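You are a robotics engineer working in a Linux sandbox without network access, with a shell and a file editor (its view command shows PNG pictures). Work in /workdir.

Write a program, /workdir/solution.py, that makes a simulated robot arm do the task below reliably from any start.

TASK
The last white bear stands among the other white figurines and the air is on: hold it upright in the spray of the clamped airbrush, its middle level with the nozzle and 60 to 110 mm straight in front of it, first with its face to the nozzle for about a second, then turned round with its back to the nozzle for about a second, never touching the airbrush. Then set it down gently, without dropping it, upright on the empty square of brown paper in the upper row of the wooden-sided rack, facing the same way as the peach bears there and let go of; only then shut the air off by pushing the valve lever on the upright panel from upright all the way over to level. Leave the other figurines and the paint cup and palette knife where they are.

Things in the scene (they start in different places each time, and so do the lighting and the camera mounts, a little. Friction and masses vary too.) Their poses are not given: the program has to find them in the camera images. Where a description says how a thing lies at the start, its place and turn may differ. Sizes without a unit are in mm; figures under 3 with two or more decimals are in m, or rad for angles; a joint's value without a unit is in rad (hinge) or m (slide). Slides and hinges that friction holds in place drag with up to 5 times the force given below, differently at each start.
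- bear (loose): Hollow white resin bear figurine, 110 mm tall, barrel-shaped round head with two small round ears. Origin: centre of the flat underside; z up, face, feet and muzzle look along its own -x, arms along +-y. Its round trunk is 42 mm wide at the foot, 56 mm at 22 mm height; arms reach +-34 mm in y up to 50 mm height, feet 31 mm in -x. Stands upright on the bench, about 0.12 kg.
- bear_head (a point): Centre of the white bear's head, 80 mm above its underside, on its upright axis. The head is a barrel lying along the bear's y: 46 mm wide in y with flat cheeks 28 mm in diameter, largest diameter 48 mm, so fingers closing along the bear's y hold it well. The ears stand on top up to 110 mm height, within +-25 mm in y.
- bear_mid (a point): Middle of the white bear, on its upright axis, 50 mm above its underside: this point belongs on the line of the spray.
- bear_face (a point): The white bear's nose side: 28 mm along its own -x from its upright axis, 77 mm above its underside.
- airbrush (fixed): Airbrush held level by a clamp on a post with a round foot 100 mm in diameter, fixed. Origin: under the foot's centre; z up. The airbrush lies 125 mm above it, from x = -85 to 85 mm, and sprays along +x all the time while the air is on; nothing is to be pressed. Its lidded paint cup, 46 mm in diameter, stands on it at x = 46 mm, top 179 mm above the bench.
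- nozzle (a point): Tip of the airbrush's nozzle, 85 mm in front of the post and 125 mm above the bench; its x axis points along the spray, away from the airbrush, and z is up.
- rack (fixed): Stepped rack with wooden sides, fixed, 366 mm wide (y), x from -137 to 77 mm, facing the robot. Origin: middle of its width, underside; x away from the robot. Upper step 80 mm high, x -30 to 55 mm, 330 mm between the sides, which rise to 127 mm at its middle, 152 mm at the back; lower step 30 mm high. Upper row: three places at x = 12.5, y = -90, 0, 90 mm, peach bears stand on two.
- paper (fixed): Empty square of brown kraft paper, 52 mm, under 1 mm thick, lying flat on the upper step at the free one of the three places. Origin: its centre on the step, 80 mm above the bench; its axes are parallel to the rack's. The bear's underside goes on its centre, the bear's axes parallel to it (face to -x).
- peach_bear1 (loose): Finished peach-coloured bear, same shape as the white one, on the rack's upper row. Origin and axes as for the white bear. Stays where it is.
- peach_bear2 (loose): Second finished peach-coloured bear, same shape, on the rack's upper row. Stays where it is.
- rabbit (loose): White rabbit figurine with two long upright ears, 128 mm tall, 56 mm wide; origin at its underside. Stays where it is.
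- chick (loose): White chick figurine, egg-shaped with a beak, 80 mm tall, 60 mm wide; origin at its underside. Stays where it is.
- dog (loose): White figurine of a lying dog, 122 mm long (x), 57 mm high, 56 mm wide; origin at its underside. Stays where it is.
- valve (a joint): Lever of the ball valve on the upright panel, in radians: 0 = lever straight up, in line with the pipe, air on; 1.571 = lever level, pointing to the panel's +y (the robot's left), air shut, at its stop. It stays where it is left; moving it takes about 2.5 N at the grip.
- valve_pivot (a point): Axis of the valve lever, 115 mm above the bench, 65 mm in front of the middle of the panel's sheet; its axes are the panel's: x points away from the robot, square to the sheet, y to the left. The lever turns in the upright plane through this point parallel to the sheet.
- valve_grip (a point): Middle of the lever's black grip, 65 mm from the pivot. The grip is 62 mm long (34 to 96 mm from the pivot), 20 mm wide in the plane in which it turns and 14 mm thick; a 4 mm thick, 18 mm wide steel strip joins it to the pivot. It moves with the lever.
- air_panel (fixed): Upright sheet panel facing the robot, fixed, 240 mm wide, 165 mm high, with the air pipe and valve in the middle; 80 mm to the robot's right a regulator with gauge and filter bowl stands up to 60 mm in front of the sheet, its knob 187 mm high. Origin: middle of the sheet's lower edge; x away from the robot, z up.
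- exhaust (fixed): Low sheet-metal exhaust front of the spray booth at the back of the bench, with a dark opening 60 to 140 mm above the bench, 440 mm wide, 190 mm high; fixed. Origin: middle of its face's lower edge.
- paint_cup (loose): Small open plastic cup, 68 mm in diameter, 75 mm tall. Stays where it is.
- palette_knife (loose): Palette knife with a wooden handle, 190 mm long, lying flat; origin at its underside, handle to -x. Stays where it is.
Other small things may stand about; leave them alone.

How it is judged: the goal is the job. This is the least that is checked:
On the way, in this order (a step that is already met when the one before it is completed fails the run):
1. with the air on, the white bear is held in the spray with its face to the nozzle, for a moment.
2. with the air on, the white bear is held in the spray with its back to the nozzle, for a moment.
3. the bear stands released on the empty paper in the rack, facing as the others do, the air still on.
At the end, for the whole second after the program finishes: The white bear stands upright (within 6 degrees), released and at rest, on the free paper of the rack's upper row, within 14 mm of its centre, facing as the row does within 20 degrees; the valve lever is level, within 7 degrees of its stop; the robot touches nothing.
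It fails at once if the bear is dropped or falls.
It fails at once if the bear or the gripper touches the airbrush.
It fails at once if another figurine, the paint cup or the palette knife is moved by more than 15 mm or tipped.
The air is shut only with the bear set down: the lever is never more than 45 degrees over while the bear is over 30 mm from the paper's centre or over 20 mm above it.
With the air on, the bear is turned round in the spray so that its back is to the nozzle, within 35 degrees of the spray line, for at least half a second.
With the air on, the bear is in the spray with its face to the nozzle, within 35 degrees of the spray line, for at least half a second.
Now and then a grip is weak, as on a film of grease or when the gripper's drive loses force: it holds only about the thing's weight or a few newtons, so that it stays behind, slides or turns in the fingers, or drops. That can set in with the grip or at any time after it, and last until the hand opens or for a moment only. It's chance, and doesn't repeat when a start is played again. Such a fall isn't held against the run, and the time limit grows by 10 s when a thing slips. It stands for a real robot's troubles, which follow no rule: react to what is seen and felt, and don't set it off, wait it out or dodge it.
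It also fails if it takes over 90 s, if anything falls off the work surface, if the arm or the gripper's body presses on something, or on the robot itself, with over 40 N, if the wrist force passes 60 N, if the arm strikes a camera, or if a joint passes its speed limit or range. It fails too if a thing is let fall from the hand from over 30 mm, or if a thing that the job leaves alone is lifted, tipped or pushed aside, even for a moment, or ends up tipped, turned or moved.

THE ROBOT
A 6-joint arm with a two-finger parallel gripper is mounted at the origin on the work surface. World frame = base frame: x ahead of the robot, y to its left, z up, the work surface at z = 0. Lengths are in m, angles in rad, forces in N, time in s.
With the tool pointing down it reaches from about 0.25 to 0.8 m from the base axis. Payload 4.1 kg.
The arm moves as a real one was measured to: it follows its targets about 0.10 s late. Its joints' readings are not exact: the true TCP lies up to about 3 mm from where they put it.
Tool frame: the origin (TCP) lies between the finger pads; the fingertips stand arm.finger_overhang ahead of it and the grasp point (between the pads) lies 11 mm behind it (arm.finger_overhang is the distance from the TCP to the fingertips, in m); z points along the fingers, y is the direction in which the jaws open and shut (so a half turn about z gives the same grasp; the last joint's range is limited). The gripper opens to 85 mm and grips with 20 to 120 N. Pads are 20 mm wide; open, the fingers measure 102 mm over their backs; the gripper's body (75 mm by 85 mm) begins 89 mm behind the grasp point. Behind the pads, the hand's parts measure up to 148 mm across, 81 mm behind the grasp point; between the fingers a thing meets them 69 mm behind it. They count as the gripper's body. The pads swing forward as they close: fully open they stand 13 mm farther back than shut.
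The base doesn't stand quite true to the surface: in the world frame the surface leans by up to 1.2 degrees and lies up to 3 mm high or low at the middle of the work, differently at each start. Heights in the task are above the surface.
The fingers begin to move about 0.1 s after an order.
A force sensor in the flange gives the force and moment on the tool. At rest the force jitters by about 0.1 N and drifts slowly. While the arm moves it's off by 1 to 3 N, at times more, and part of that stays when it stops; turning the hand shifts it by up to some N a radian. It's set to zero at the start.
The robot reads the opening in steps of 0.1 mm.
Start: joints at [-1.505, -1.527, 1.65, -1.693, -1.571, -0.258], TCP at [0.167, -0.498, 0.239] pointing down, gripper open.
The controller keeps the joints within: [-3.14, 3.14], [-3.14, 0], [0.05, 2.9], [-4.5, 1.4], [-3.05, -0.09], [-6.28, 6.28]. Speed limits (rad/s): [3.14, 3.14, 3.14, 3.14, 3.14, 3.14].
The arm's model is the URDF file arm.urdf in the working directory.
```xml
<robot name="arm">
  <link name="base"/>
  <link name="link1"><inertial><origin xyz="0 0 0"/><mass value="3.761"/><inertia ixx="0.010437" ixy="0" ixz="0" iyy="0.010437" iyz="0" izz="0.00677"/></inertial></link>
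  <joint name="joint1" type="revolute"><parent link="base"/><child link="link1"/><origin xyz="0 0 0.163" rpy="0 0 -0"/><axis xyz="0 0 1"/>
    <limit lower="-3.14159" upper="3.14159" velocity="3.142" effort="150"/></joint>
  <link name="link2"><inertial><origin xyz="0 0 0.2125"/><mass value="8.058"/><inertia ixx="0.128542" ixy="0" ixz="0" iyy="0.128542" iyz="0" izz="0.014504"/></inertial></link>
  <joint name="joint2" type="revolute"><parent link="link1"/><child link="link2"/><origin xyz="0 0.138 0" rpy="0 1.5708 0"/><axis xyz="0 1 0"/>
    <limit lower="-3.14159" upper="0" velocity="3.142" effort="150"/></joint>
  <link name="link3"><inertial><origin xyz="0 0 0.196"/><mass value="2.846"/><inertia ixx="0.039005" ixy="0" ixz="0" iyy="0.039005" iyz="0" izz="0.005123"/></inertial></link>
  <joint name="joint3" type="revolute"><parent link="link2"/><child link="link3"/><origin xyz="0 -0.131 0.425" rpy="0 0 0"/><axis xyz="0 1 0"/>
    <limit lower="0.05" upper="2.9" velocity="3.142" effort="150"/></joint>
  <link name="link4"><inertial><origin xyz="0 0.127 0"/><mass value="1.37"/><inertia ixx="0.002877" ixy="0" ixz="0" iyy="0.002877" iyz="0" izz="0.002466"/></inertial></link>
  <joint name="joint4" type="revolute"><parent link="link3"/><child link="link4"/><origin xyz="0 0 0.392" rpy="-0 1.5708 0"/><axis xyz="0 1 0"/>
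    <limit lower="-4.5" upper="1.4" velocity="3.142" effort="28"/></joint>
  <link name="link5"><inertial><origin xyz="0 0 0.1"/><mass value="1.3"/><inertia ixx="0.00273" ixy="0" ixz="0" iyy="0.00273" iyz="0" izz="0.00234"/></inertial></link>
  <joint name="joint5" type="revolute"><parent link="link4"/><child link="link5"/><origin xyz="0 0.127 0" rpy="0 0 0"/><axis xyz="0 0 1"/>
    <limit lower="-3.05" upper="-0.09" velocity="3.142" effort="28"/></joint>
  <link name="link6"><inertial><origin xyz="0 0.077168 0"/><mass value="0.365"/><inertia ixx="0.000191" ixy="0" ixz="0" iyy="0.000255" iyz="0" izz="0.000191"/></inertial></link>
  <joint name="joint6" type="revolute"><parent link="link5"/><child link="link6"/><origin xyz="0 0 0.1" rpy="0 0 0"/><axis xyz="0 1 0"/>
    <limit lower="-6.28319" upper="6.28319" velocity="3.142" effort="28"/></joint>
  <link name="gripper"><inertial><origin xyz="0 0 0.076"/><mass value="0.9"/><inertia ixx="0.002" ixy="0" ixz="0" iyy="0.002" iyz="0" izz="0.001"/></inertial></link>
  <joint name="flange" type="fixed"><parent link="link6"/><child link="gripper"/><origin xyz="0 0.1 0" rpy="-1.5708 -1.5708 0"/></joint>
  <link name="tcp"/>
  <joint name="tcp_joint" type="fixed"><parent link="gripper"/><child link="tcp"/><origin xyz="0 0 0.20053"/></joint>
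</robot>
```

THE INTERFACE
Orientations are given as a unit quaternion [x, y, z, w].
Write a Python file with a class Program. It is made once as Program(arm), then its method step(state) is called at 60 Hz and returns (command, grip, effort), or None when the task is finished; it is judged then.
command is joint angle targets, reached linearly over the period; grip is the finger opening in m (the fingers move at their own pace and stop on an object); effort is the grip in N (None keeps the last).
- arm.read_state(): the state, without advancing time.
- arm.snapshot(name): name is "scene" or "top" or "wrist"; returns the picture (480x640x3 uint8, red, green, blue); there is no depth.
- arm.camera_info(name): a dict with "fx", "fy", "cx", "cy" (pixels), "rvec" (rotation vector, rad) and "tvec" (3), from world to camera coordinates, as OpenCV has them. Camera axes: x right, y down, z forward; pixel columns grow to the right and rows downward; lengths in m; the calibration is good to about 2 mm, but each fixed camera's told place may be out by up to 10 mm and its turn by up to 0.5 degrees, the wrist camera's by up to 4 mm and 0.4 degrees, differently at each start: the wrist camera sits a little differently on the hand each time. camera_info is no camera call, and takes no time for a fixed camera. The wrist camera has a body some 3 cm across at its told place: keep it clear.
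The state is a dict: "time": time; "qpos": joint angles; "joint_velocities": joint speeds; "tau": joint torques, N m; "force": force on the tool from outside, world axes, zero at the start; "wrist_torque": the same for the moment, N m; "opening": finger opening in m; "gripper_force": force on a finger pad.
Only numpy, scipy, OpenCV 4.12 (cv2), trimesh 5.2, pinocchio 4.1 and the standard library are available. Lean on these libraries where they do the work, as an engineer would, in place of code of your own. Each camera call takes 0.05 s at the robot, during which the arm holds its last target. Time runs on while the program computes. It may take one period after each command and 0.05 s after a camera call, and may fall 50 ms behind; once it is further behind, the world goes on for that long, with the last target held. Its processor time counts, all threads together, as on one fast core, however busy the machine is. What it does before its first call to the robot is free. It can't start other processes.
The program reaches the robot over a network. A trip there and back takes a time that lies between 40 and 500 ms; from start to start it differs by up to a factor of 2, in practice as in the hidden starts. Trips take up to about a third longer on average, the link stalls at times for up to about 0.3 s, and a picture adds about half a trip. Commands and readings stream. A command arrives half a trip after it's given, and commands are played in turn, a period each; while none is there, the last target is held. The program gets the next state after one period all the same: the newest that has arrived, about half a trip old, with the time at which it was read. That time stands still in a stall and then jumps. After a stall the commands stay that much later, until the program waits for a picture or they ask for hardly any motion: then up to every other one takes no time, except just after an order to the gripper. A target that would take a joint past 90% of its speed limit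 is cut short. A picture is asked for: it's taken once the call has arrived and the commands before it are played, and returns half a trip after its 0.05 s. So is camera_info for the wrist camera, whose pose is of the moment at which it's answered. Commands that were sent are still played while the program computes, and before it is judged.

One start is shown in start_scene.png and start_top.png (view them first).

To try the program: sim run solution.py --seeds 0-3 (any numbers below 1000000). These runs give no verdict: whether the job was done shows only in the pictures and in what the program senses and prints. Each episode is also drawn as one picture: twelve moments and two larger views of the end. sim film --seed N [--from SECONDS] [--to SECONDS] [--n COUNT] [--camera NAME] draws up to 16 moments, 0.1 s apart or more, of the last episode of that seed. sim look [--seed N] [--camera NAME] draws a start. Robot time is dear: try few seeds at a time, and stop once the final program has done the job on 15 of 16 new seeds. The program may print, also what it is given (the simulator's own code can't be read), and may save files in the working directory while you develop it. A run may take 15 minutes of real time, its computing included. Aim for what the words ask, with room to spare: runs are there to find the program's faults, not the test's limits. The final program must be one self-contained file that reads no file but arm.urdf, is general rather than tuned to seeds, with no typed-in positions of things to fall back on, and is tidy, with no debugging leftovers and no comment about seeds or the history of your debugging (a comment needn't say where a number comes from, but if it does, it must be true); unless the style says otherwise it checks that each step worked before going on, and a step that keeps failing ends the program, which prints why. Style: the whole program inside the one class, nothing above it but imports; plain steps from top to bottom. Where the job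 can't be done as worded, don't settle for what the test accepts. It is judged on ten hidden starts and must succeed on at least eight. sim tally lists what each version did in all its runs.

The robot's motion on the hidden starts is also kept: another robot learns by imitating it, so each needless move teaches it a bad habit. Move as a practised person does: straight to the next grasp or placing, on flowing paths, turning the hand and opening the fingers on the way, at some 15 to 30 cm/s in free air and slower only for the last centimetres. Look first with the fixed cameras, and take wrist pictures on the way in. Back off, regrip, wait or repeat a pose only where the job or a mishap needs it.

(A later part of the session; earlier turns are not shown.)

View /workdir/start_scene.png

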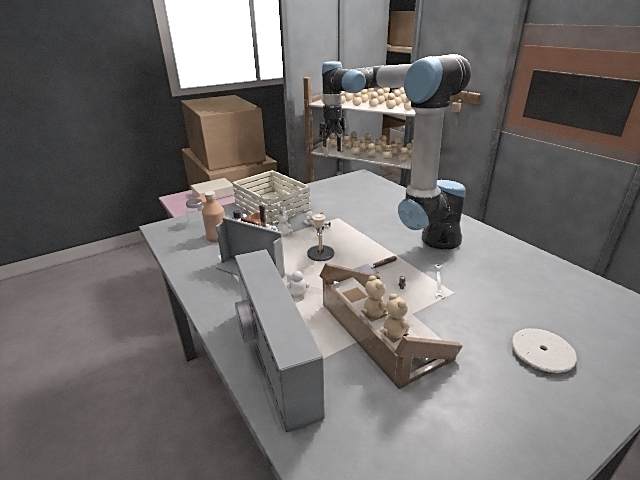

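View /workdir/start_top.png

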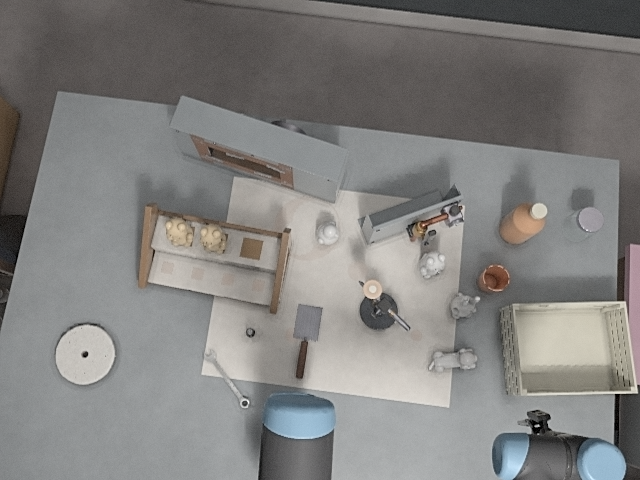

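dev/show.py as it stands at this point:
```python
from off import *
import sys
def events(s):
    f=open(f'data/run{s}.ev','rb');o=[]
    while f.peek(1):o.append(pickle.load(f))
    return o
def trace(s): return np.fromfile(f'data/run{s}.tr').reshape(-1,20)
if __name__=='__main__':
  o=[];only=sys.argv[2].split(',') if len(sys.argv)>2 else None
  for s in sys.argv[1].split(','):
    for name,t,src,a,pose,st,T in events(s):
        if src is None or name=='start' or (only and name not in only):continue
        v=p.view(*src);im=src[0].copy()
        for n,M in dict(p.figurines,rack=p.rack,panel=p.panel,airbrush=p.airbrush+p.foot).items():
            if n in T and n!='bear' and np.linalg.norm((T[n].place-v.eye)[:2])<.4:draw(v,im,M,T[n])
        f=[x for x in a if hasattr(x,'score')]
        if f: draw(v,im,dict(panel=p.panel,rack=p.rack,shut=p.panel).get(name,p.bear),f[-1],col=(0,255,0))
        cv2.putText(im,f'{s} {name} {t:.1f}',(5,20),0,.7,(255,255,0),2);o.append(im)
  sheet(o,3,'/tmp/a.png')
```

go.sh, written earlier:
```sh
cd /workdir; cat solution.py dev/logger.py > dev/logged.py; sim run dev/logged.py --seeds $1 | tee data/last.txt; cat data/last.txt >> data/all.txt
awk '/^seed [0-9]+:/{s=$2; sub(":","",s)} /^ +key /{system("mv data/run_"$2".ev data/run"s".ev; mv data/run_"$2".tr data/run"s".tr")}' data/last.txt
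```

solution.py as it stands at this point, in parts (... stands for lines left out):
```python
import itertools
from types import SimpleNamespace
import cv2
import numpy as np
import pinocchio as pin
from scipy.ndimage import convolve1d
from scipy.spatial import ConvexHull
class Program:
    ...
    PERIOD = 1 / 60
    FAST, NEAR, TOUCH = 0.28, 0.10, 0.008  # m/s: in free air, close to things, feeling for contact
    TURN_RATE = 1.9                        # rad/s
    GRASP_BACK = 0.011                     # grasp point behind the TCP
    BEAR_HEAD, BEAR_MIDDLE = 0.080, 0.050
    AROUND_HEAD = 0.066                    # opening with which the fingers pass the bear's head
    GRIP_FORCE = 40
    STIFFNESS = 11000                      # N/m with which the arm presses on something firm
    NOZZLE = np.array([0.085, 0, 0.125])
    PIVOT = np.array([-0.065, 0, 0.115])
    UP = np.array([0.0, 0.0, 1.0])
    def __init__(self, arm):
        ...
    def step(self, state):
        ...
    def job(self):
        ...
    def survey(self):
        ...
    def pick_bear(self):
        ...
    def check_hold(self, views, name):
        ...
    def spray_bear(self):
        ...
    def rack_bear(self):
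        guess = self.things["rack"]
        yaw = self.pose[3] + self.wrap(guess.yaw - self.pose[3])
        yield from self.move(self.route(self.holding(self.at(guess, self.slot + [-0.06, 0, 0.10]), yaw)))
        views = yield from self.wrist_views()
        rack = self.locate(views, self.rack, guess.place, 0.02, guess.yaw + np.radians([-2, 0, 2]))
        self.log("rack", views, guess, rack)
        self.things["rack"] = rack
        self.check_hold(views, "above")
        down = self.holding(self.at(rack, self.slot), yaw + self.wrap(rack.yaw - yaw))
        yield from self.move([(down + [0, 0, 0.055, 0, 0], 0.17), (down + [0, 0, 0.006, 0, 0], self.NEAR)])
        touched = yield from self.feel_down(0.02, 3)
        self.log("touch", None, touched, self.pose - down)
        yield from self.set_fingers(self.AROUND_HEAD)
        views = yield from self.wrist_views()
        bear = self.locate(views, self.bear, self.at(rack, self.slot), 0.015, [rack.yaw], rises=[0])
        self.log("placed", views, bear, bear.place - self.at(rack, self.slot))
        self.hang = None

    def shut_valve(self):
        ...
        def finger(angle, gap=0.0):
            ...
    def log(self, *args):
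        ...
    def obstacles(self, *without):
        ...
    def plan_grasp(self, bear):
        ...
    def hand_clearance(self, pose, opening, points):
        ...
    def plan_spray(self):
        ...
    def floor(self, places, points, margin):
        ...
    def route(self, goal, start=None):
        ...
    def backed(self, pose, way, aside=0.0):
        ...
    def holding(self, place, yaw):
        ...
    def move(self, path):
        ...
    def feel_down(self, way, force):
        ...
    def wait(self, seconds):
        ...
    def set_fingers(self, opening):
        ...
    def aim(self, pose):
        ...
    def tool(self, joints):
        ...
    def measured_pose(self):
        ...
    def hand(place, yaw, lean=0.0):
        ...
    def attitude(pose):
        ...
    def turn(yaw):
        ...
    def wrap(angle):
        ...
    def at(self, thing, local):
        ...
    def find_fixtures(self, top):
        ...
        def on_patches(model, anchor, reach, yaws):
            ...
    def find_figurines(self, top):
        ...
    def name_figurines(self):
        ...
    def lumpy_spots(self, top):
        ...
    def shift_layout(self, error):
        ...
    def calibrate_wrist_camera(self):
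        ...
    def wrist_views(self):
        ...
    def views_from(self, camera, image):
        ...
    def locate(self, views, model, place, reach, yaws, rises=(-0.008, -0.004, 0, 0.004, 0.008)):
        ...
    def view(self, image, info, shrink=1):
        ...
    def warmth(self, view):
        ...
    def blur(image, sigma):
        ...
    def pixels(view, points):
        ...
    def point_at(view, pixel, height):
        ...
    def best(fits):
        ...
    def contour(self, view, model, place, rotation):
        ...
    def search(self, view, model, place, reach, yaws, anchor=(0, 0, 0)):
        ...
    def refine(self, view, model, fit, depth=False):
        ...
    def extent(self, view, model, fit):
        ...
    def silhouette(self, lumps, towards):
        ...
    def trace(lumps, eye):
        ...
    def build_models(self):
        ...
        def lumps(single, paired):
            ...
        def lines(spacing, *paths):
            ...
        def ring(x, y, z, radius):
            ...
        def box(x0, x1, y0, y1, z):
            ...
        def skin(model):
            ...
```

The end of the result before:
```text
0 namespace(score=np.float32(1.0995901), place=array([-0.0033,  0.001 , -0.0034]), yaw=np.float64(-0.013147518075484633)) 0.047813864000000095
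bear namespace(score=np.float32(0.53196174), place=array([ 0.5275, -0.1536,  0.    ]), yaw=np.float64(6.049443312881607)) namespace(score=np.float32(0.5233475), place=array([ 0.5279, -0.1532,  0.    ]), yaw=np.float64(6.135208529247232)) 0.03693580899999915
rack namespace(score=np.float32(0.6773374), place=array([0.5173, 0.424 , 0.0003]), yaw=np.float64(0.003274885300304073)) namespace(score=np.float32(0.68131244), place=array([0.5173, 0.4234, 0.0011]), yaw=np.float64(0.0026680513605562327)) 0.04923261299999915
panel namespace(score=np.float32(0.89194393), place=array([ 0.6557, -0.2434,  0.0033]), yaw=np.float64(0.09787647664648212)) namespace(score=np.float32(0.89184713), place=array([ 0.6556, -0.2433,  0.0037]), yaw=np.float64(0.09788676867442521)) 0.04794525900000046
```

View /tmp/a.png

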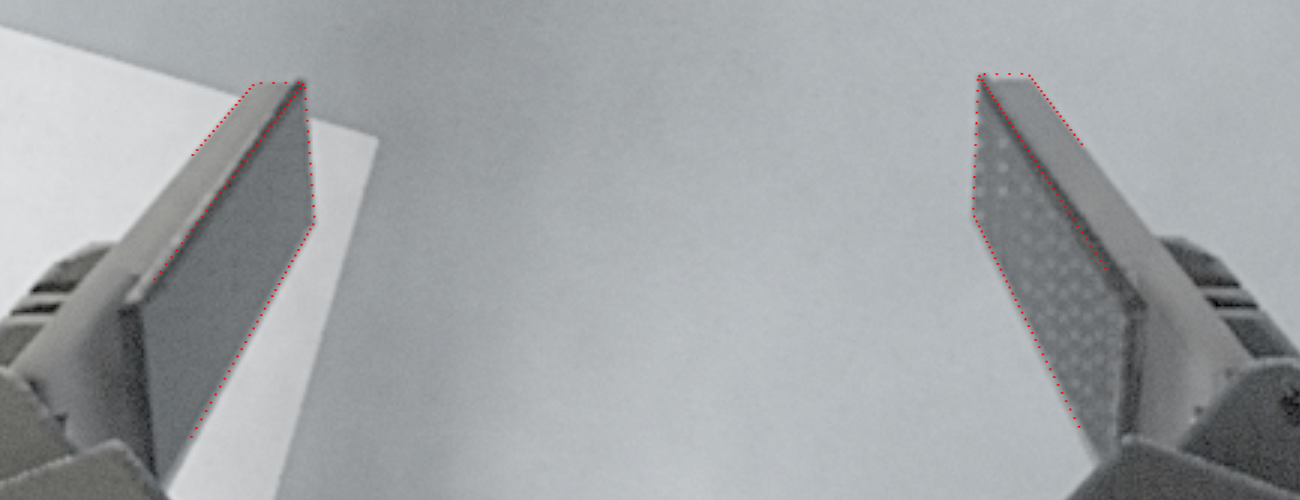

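```bash
cd /workdir; python3 - <<'E'
s=open('solution.py').read()
s=s.replace('''        self.things["rack"] = rack
''','''        paper = self.locate(views, self.paper, self.at(rack, self.slot * [1, 1, 0]), 0.008, [rack.yaw])
        self.log("paper", None, paper, paper.place - self.at(rack, self.slot * [1, 1, 0]))
        rack.place += paper.place - self.at(rack, self.slot * [1, 1, 0])
        self.things["rack"] = rack
''')
open('solution.py','w').write(s)
E
for s in 14 9 4 20; do bash dev/go.sh $s | grep -v -e start -e printed -e drawn -e "1 run"; done; cd dev; python3 show.py 14,9,4,20 bear,face,back
```

View /tmp/a.png

```text
seed 14: ran (27.97 s, 1.52 s of it while the program computed)
  peaks (forces smoothed over 0.04 s; joint_speed as a share of its limit): {'wrist_N': 25.42, 'joint_speed': 0.78}
    key 3143513548
    0.0 fingers [0.99 [-2.6 -0.8  3.2] -3.6]
    0.0 rooms [-0.021 -0.014 -0.027 -0.003 -0.027  0.006 -0.025  0.01   0.013  0.013
      0.015]
    3.1 bear [0.51 [ 559.5 -252.9    0. ] 31.4] [0.59 [ 558.5 -263.7    0. ] 33.2]
    3.1 rooms [-0.021 -0.015 -0.026 -0.004 -0.026  0.006 -0.025  0.01   0.012  0.012
      0.013]
    5.1 grasp [0.61 [ 558.6 -266.2    3.3] 33.2] [-0.0014 -0.0019 -0.077 ] 0.0001 0.0442 43.0008
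    5.1 spray [ 0.085 -0.     0.   ] 0.0 0.0
    8.4 face [0.56 [486.9 -19.9  74.9] 69.5] [-0.0017 -0.0013 -0.077 ] 0.0189 0.0442 42.609
    11.5 back [0.57 [487.3 -20.3  73.8] -112.2] [-0.0011 -0.0014 -0.078 ] -0.0105 0.0442 42.6019
    14.2 rack [0.92 [543.4 305.9  -0. ] -2.0] [0.53 [5.442e+02 3.077e+02 2.000e-01] -1.3]
    14.2 paper [0.67 [5.630e+02 3.956e+02 2.000e-01] -1.9] [ 0.0042 -0.0018 -0.    ]
    14.2 above [0.56 [499.  397.5 179.1] -1.8] [-0.0011 -0.0013 -0.0786] 0.0042 0.0442 42.6007
    17.1 touch 1.0 [ 0.     -0.     -0.0024  0.      0.    ]
    17.8 placed [0.55 [560.6 396.1  80.2] 0.8] [-0.0024  0.0005  0.    ]
    21.4 panel [0.67 [ 658.1 -290.7    0. ] -13.7] [0.91 [ 657.4 -292.2    4.6] -13.4]
    25.7 stop 1.0 [-0.0003 -0.0011 -0.0031  0.      0.    ]
    26.7 shut [0.91 [ 657.4 -292.2    4.6] -13.4]
    Done: the bear is sprayed and racked, the air is off.
seed 9: ran (29.47 s, 2.0 s of it while the program computed)
  peaks (forces smoothed over 0.04 s; joint_speed as a share of its limit): {'wrist_N': 26.36, 'joint_speed': 0.6}
    key 3999445211
    0.0 fingers [1.11 [-1.1  1.7 -3.1] -0.2]
    0.0 rooms [0.019 0.019 0.02  0.018 0.012 0.015 0.003 0.013 0.012 0.01  0.008]
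    4.1 bear [0.53 [ 565.8 -183.5   -0. ] 29.3] [0.59 [ 560.9 -187.    -0. ] 26.5]
    4.1 rooms [0.018 0.018 0.021 0.018 0.015 0.014 0.005 0.013 0.011 0.009 0.007]
    6.0 grasp [0.52 [ 558.  -189.    -3.6] 27.6] [-0.0038 -0.0003 -0.0841] 0.0182 0.0441 43.3204
    6.0 spray [ 0.085 -0.     0.   ] 0.0 0.0
    8.9 face [0.51 [566.1  -4.5  74.7] 53.2] [-0.0039  0.     -0.0843] 0.0063 0.0441 42.7205
    11.9 back [0.51 [566.8  -3.9  70.3] -122.8] [-0.0047 -0.0001 -0.0889] 0.0759 0.0441 42.879
    14.9 rack [0.90 [504.1 388.1  -0. ] 2.4] [0.63 [504.5 382.4 -12.9] 3.7]
    14.9 paper [1.62 [512.5 480.6  -6.1] 3.5] [0.0013 0.0076 0.0069]
    14.9 above [0.59 [453.4 475.7 183.6] 1.8] [-0.0041 -0.0003 -0.0851] -0.0084 0.0441 42.7094
    17.7 touch 1.0 [-0.     -0.     -0.0026  0.      0.    ]
    18.3 placed [0.61 [513.1 481.   73.9] 5.8] [0.0006 0.0004 0.    ]
    22.6 panel [0.90 [ 672.7 -333.2    0. ] 14.3] [0.93 [ 671.1 -333.5    5.5] 14.9]
    27.1 stop 1.0 [ 0.0003 -0.0011 -0.0053 -0.      0.    ]
    28.1 shut [0.93 [ 671.1 -333.5    5.5] 14.9]
    Done: the bear is sprayed and racked, the air is off.
seed 4: ran (25.06 s, 1.72 s of it while the program computed)
  peaks (forces smoothed over 0.04 s; joint_speed as a share of its limit): {'wrist_N': 42.53, 'joint_speed': 0.63}
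    key 3395124073
    0.0 fingers [1.10 [-0.3  0.   0.5] -0.4]
    0.0 rooms [ 0.012  0.018  0.007  0.024  0.005  0.03  -0.001  0.028  0.022  0.016
      0.011]
    3.7 bear [0.54 [ 574.3 -208.8    0. ] 348.0] [0.60 [ 585.8 -210.4    0. ] 348.4]
    3.7 rooms [ 0.012  0.018  0.007  0.024  0.005  0.029 -0.     0.027  0.022  0.016
      0.011]
    6.0 grasp [0.52 [ 5.839e+02 -2.106e+02  4.000e-01] -10.5] [-0.0021 -0.0004 -0.08  ] 0.0182 0.0442 44.6669
    6.0 spray [ 0.07 -0.    0.  ] 0.0 1.0
    9.0 face [0.58 [552.3  -5.1  71.7] 61.6] [-0.0024 -0.0005 -0.0832] -0.0063 0.0442 44.2426
    11.9 back [0.52 [552.3  -5.8  78.7] -117.8] [-0.0015 -0.0001 -0.0794] 0.0042 0.0442 44.1997
    14.3 rack [0.82 [542.8 223.6  -0. ] 0.4] [0.65 [540.3 229.1  -7.6] 2.5]
    14.3 paper [1.69 [5.578e+02 1.366e+02 4.000e-01] 2.6] [ 0.001  -0.0031  0.008 ]
    14.3 above [0.52 [495.8 133.6 180.6] -2.4] [-0.0015  0.0002 -0.0786] -0.0472 0.0442 44.2545
    16.6 touch 1.0 [-0.      0.      0.0008 -0.      0.    ]
    17.2 placed [0.56 [557.3 135.7  80.4] 0.7] [-0.0004 -0.0009  0.    ]
    19.9 panel [0.82 [ 672.3 -294.1    0. ] 3.2] [0.85 [ 673.9 -299.6   -8. ] 4.5]
    22.7 stop 1.0 [ 0.0001 -0.0012  0.0099 -0.      0.    ]
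    23.7 shut [0.85 [ 673.9 -299.6   -8. ] 4.5]
    Done: the bear is sprayed and racked, the air is off.
seed 20: ran (27.62 s, 1.53 s of it while the program computed)
  peaks (forces smoothed over 0.04 s; joint_speed as a share of its limit): {'wrist_N': 33.2, 'joint_speed': 0.61}
    key 2860722245
    0.0 fingers [1.02 [-1.3  0.1 -3.9] -0.5]
    0.0 rooms [0.06  0.074 0.047 0.084 0.035 0.092 0.023 0.091 0.09  0.09  0.089]
    4.3 bear [0.42 [573.6 -28.9   0. ] 274.4] [0.31 [591.1 -16.8   0. ] 290.0]
    4.3 rooms [0.06  0.075 0.047 0.089 0.035 0.091 0.023 0.09  0.09  0.089 0.088]
    6.3 grasp [0.24 [591.2  -8.4  -3. ] -65.8] [-0.008   0.0027 -0.0835] 0.0736 0.0316 39.9244
    6.3 spray [ 0.085 -0.     0.   ] 0.0 0.0
    9.1 face [0.25 [456.9 -11.4  72.4] 68.0] [-0.0203  0.0059 -0.0861] -0.0134 0.0316 39.7799
    12.0 back [0.32 [465.6  14.3  70.9] -109.2] [-0.0351  0.0015 -0.0901] 0.0364 0.0316 39.7831
    14.7 rack [0.79 [516.8 404.4  -0. ] -4.3] [0.42 [ 5.147e+02  4.034e+02 -3.000e-01] -4.0]
    14.7 paper [0.91 [527.7 403.4  -8.3] -3.9] [ 0.0005  0.0009 -0.008 ]
    14.7 above [0.39 [469.5 410.6 177.6] -11.7] [-0.0352  0.0041 -0.0923] -0.129 0.0316 39.8318
    16.7 touch 1.0 [0.     0.     0.0033 0.     0.    ]
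    17.3 placed [0.28 [524.4 408.7  71.7] -5.3] [-0.0033  0.0053  0.    ]
    20.9 panel [0.89 [ 648.4 -237.9    0. ] 17.0] [0.45 [ 640.8 -244.3    8.1] 17.4]
    25.4 stop 1.0 [ 0.0003 -0.0011 -0.0053 -0.      0.    ]
    26.3 shut [0.45 [ 640.8 -244.3    8.1] 17.4]
    Done: the bear is sprayed and racked, the air is off.
```

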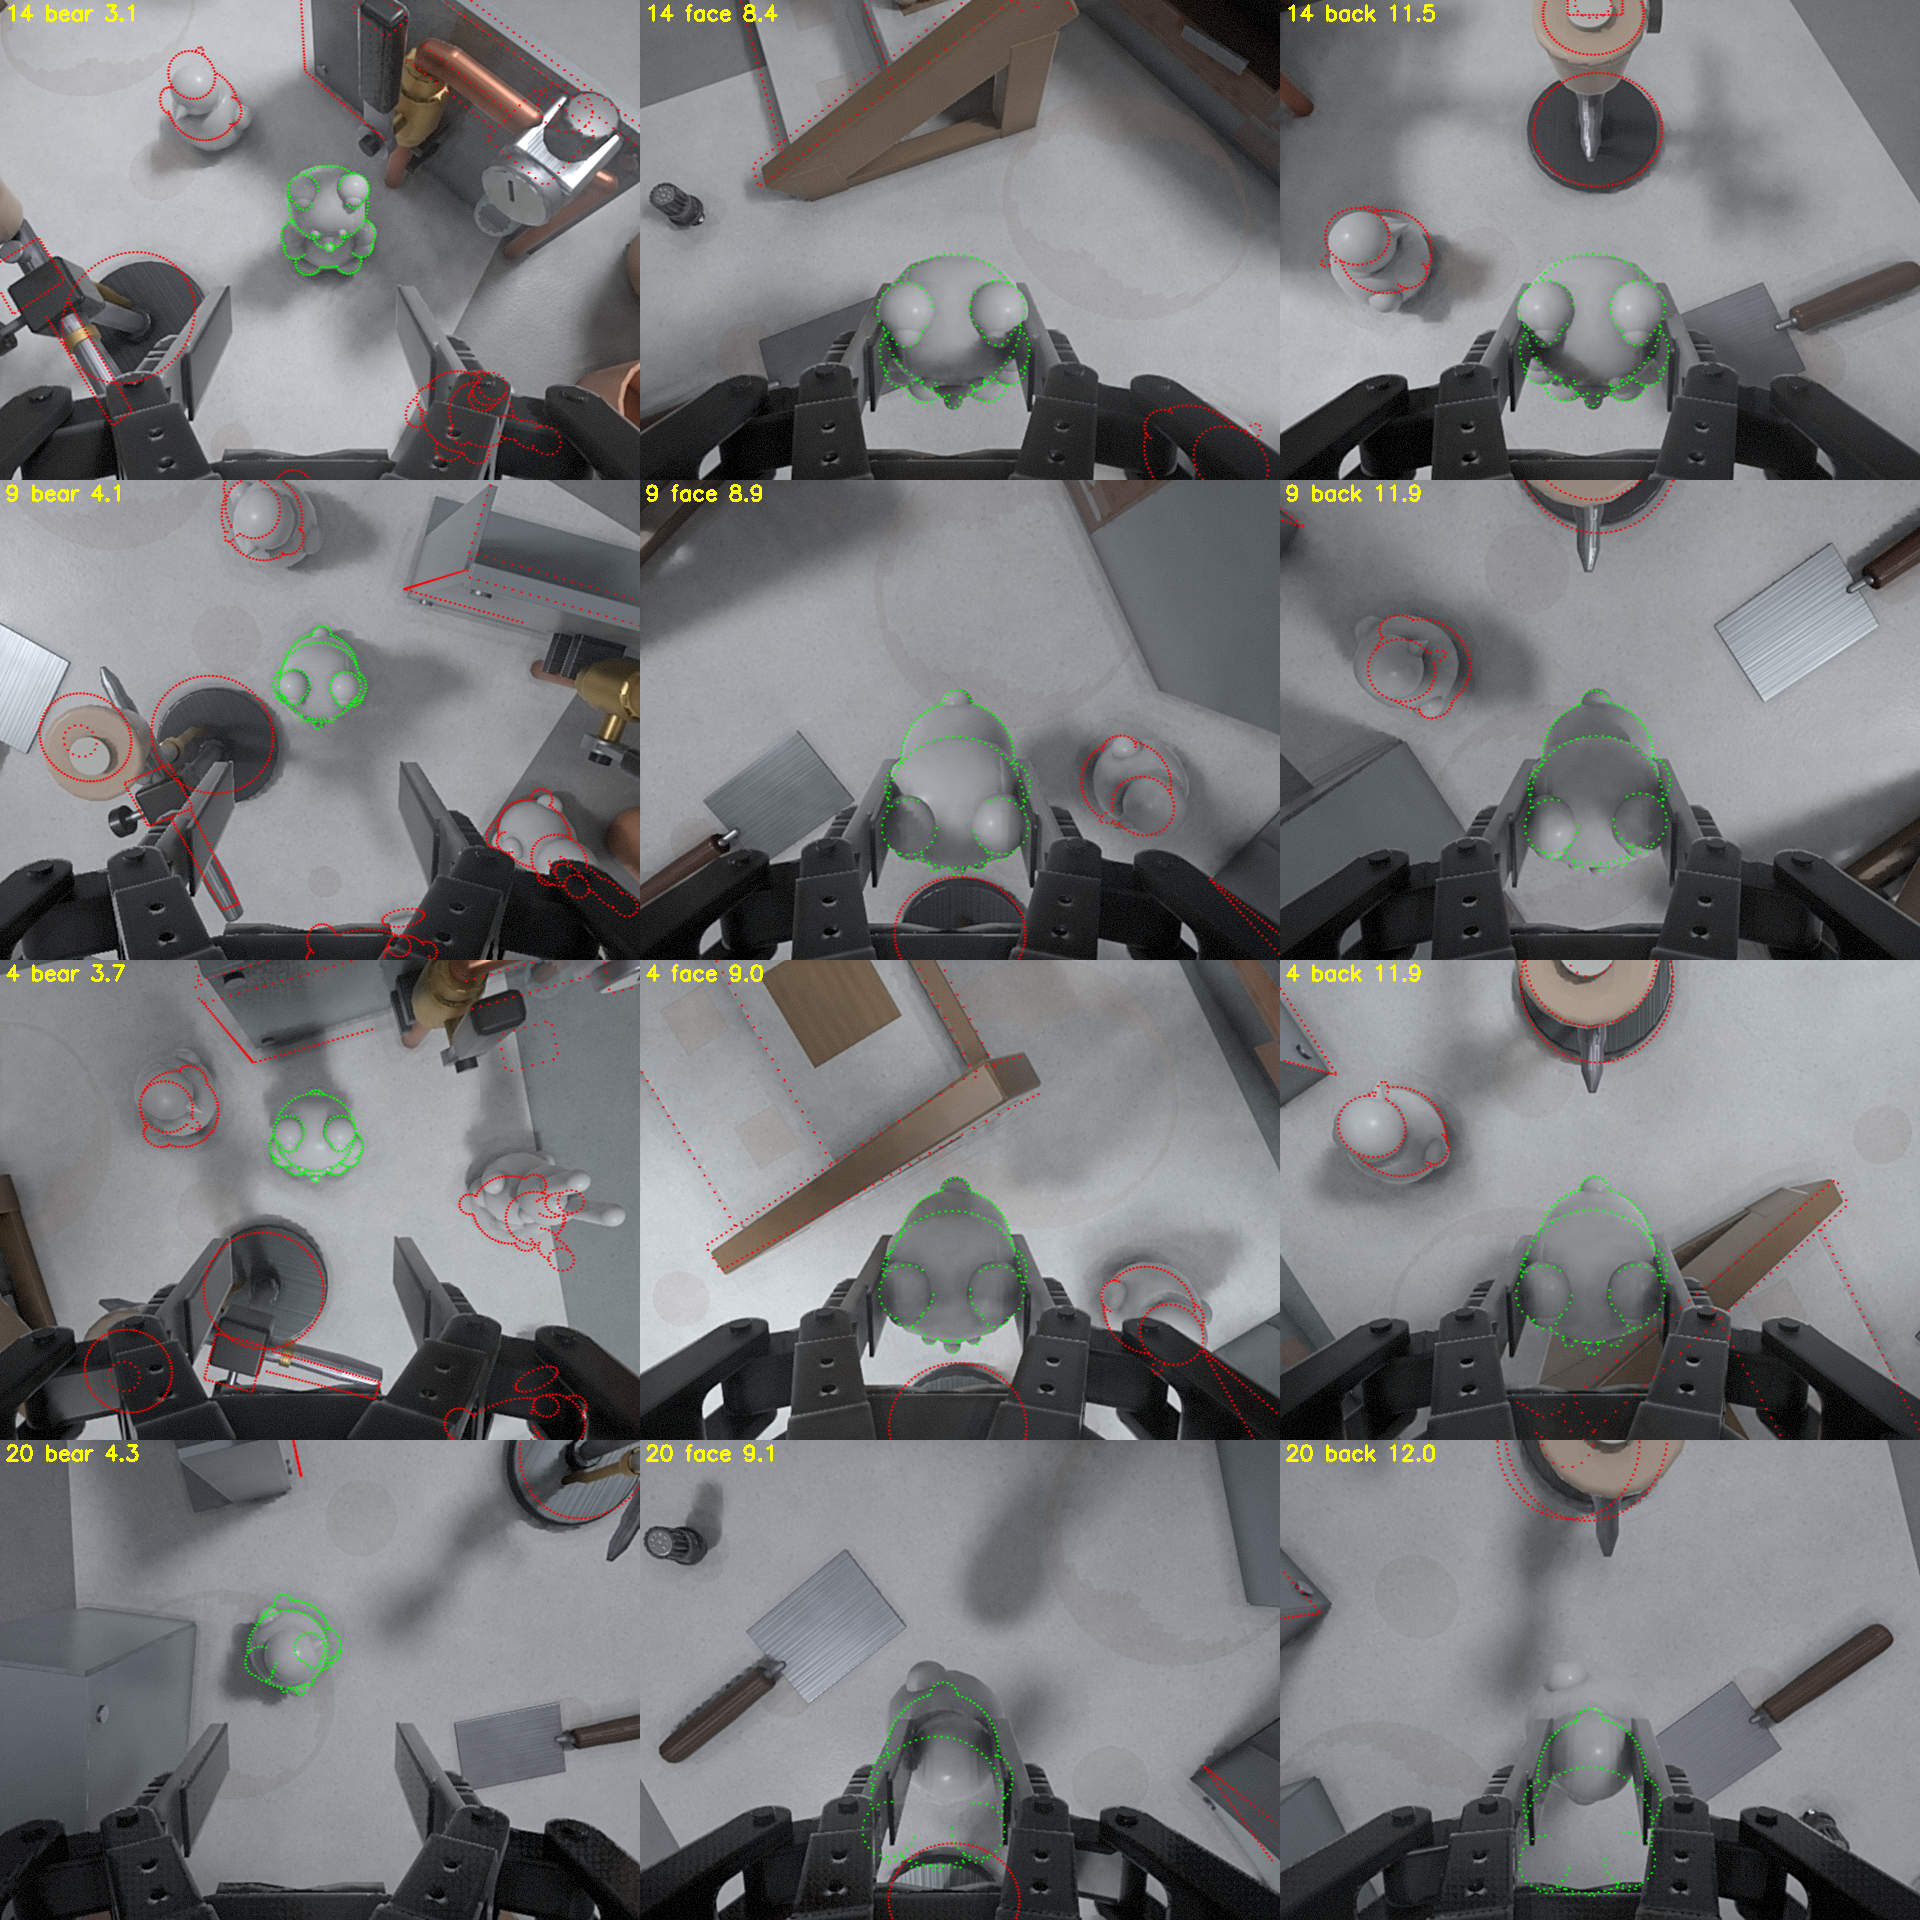

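```bash
cd /workdir/dev; cat > t10.py <<'E'
from show import *
for s in sys.argv[1].split(','):
  for name,t,src,a,pose,st,T in events(s):
    if name=='start':
        p.lens=src[1];V=p.views_from(pin.SE3(a[0]),src[0]);M=p.fingers;f=NS(place=np.zeros(3),yaw=0)
    elif name in('panel',): V=[p.view(*src,k) for k in(3,1)];M=p.panel;f=a[1]
    else: continue
    mid,size=p.extent(V[1],M,f);ray=p.at(f,mid)-V[1].eye;r=[]
    for z in np.arange(-12,13,2)/1000:
        g=p.search(V[1],M,p.at(f,mid)+ray*(z-f.place[2])/ray[2],.005,f.yaw+np.radians([-1,-.5,0,.5,1]),mid);r.append(p.refine(V[1],M,g).score)
    print(s,name,np.round(r,2))
E
OMP_NUM_THREADS=1 python3 t10.py 0,14,9,4,20; python3 show.py 14,9,4,20 rack,panel,placed
```

View /tmp/a.png

```text
0 start [0.72 0.68 0.59 0.94 1.08 0.99 0.89 0.9  0.91 0.89 0.84 0.66 0.63]
0 panel [0.8  0.81 0.8  0.82 0.78 0.85 0.86 0.88 0.89 0.89 0.86 0.81 0.75]
14 start [0.84 0.83 0.81 0.93 1.06 1.06 0.9  0.91 0.94 0.96 0.58 0.69 0.68]
14 panel [0.72 0.76 0.78 0.8  0.81 0.87 0.9  0.89 0.9  0.87 0.84 0.86 0.84]
9 start [0.77 0.77 0.94 0.94 1.04 1.03 0.91 0.9  0.92 0.61 0.63 0.53 0.64]
9 panel [0.88 0.86 0.87 0.9  0.87 0.85 0.87 0.9  0.91 0.92 0.84 0.74 0.68]
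4 start [0.64 0.92 0.95 0.94 0.92 0.96 1.08 1.   0.91 0.93 0.95 0.64 0.63]
4 panel [0.84 0.82 0.85 0.82 0.82 0.81 0.75 0.75 0.74 0.76 0.73 0.69 0.56]
20 start [0.7  0.9  0.87 0.89 1.02 0.88 0.9  0.9  0.9  0.66 0.63 0.61 0.6 ]
20 panel [0.46 0.45 0.43 0.44 0.45 0.47 0.49 0.46 0.45 0.42 0.45 0.41 0.37]
```

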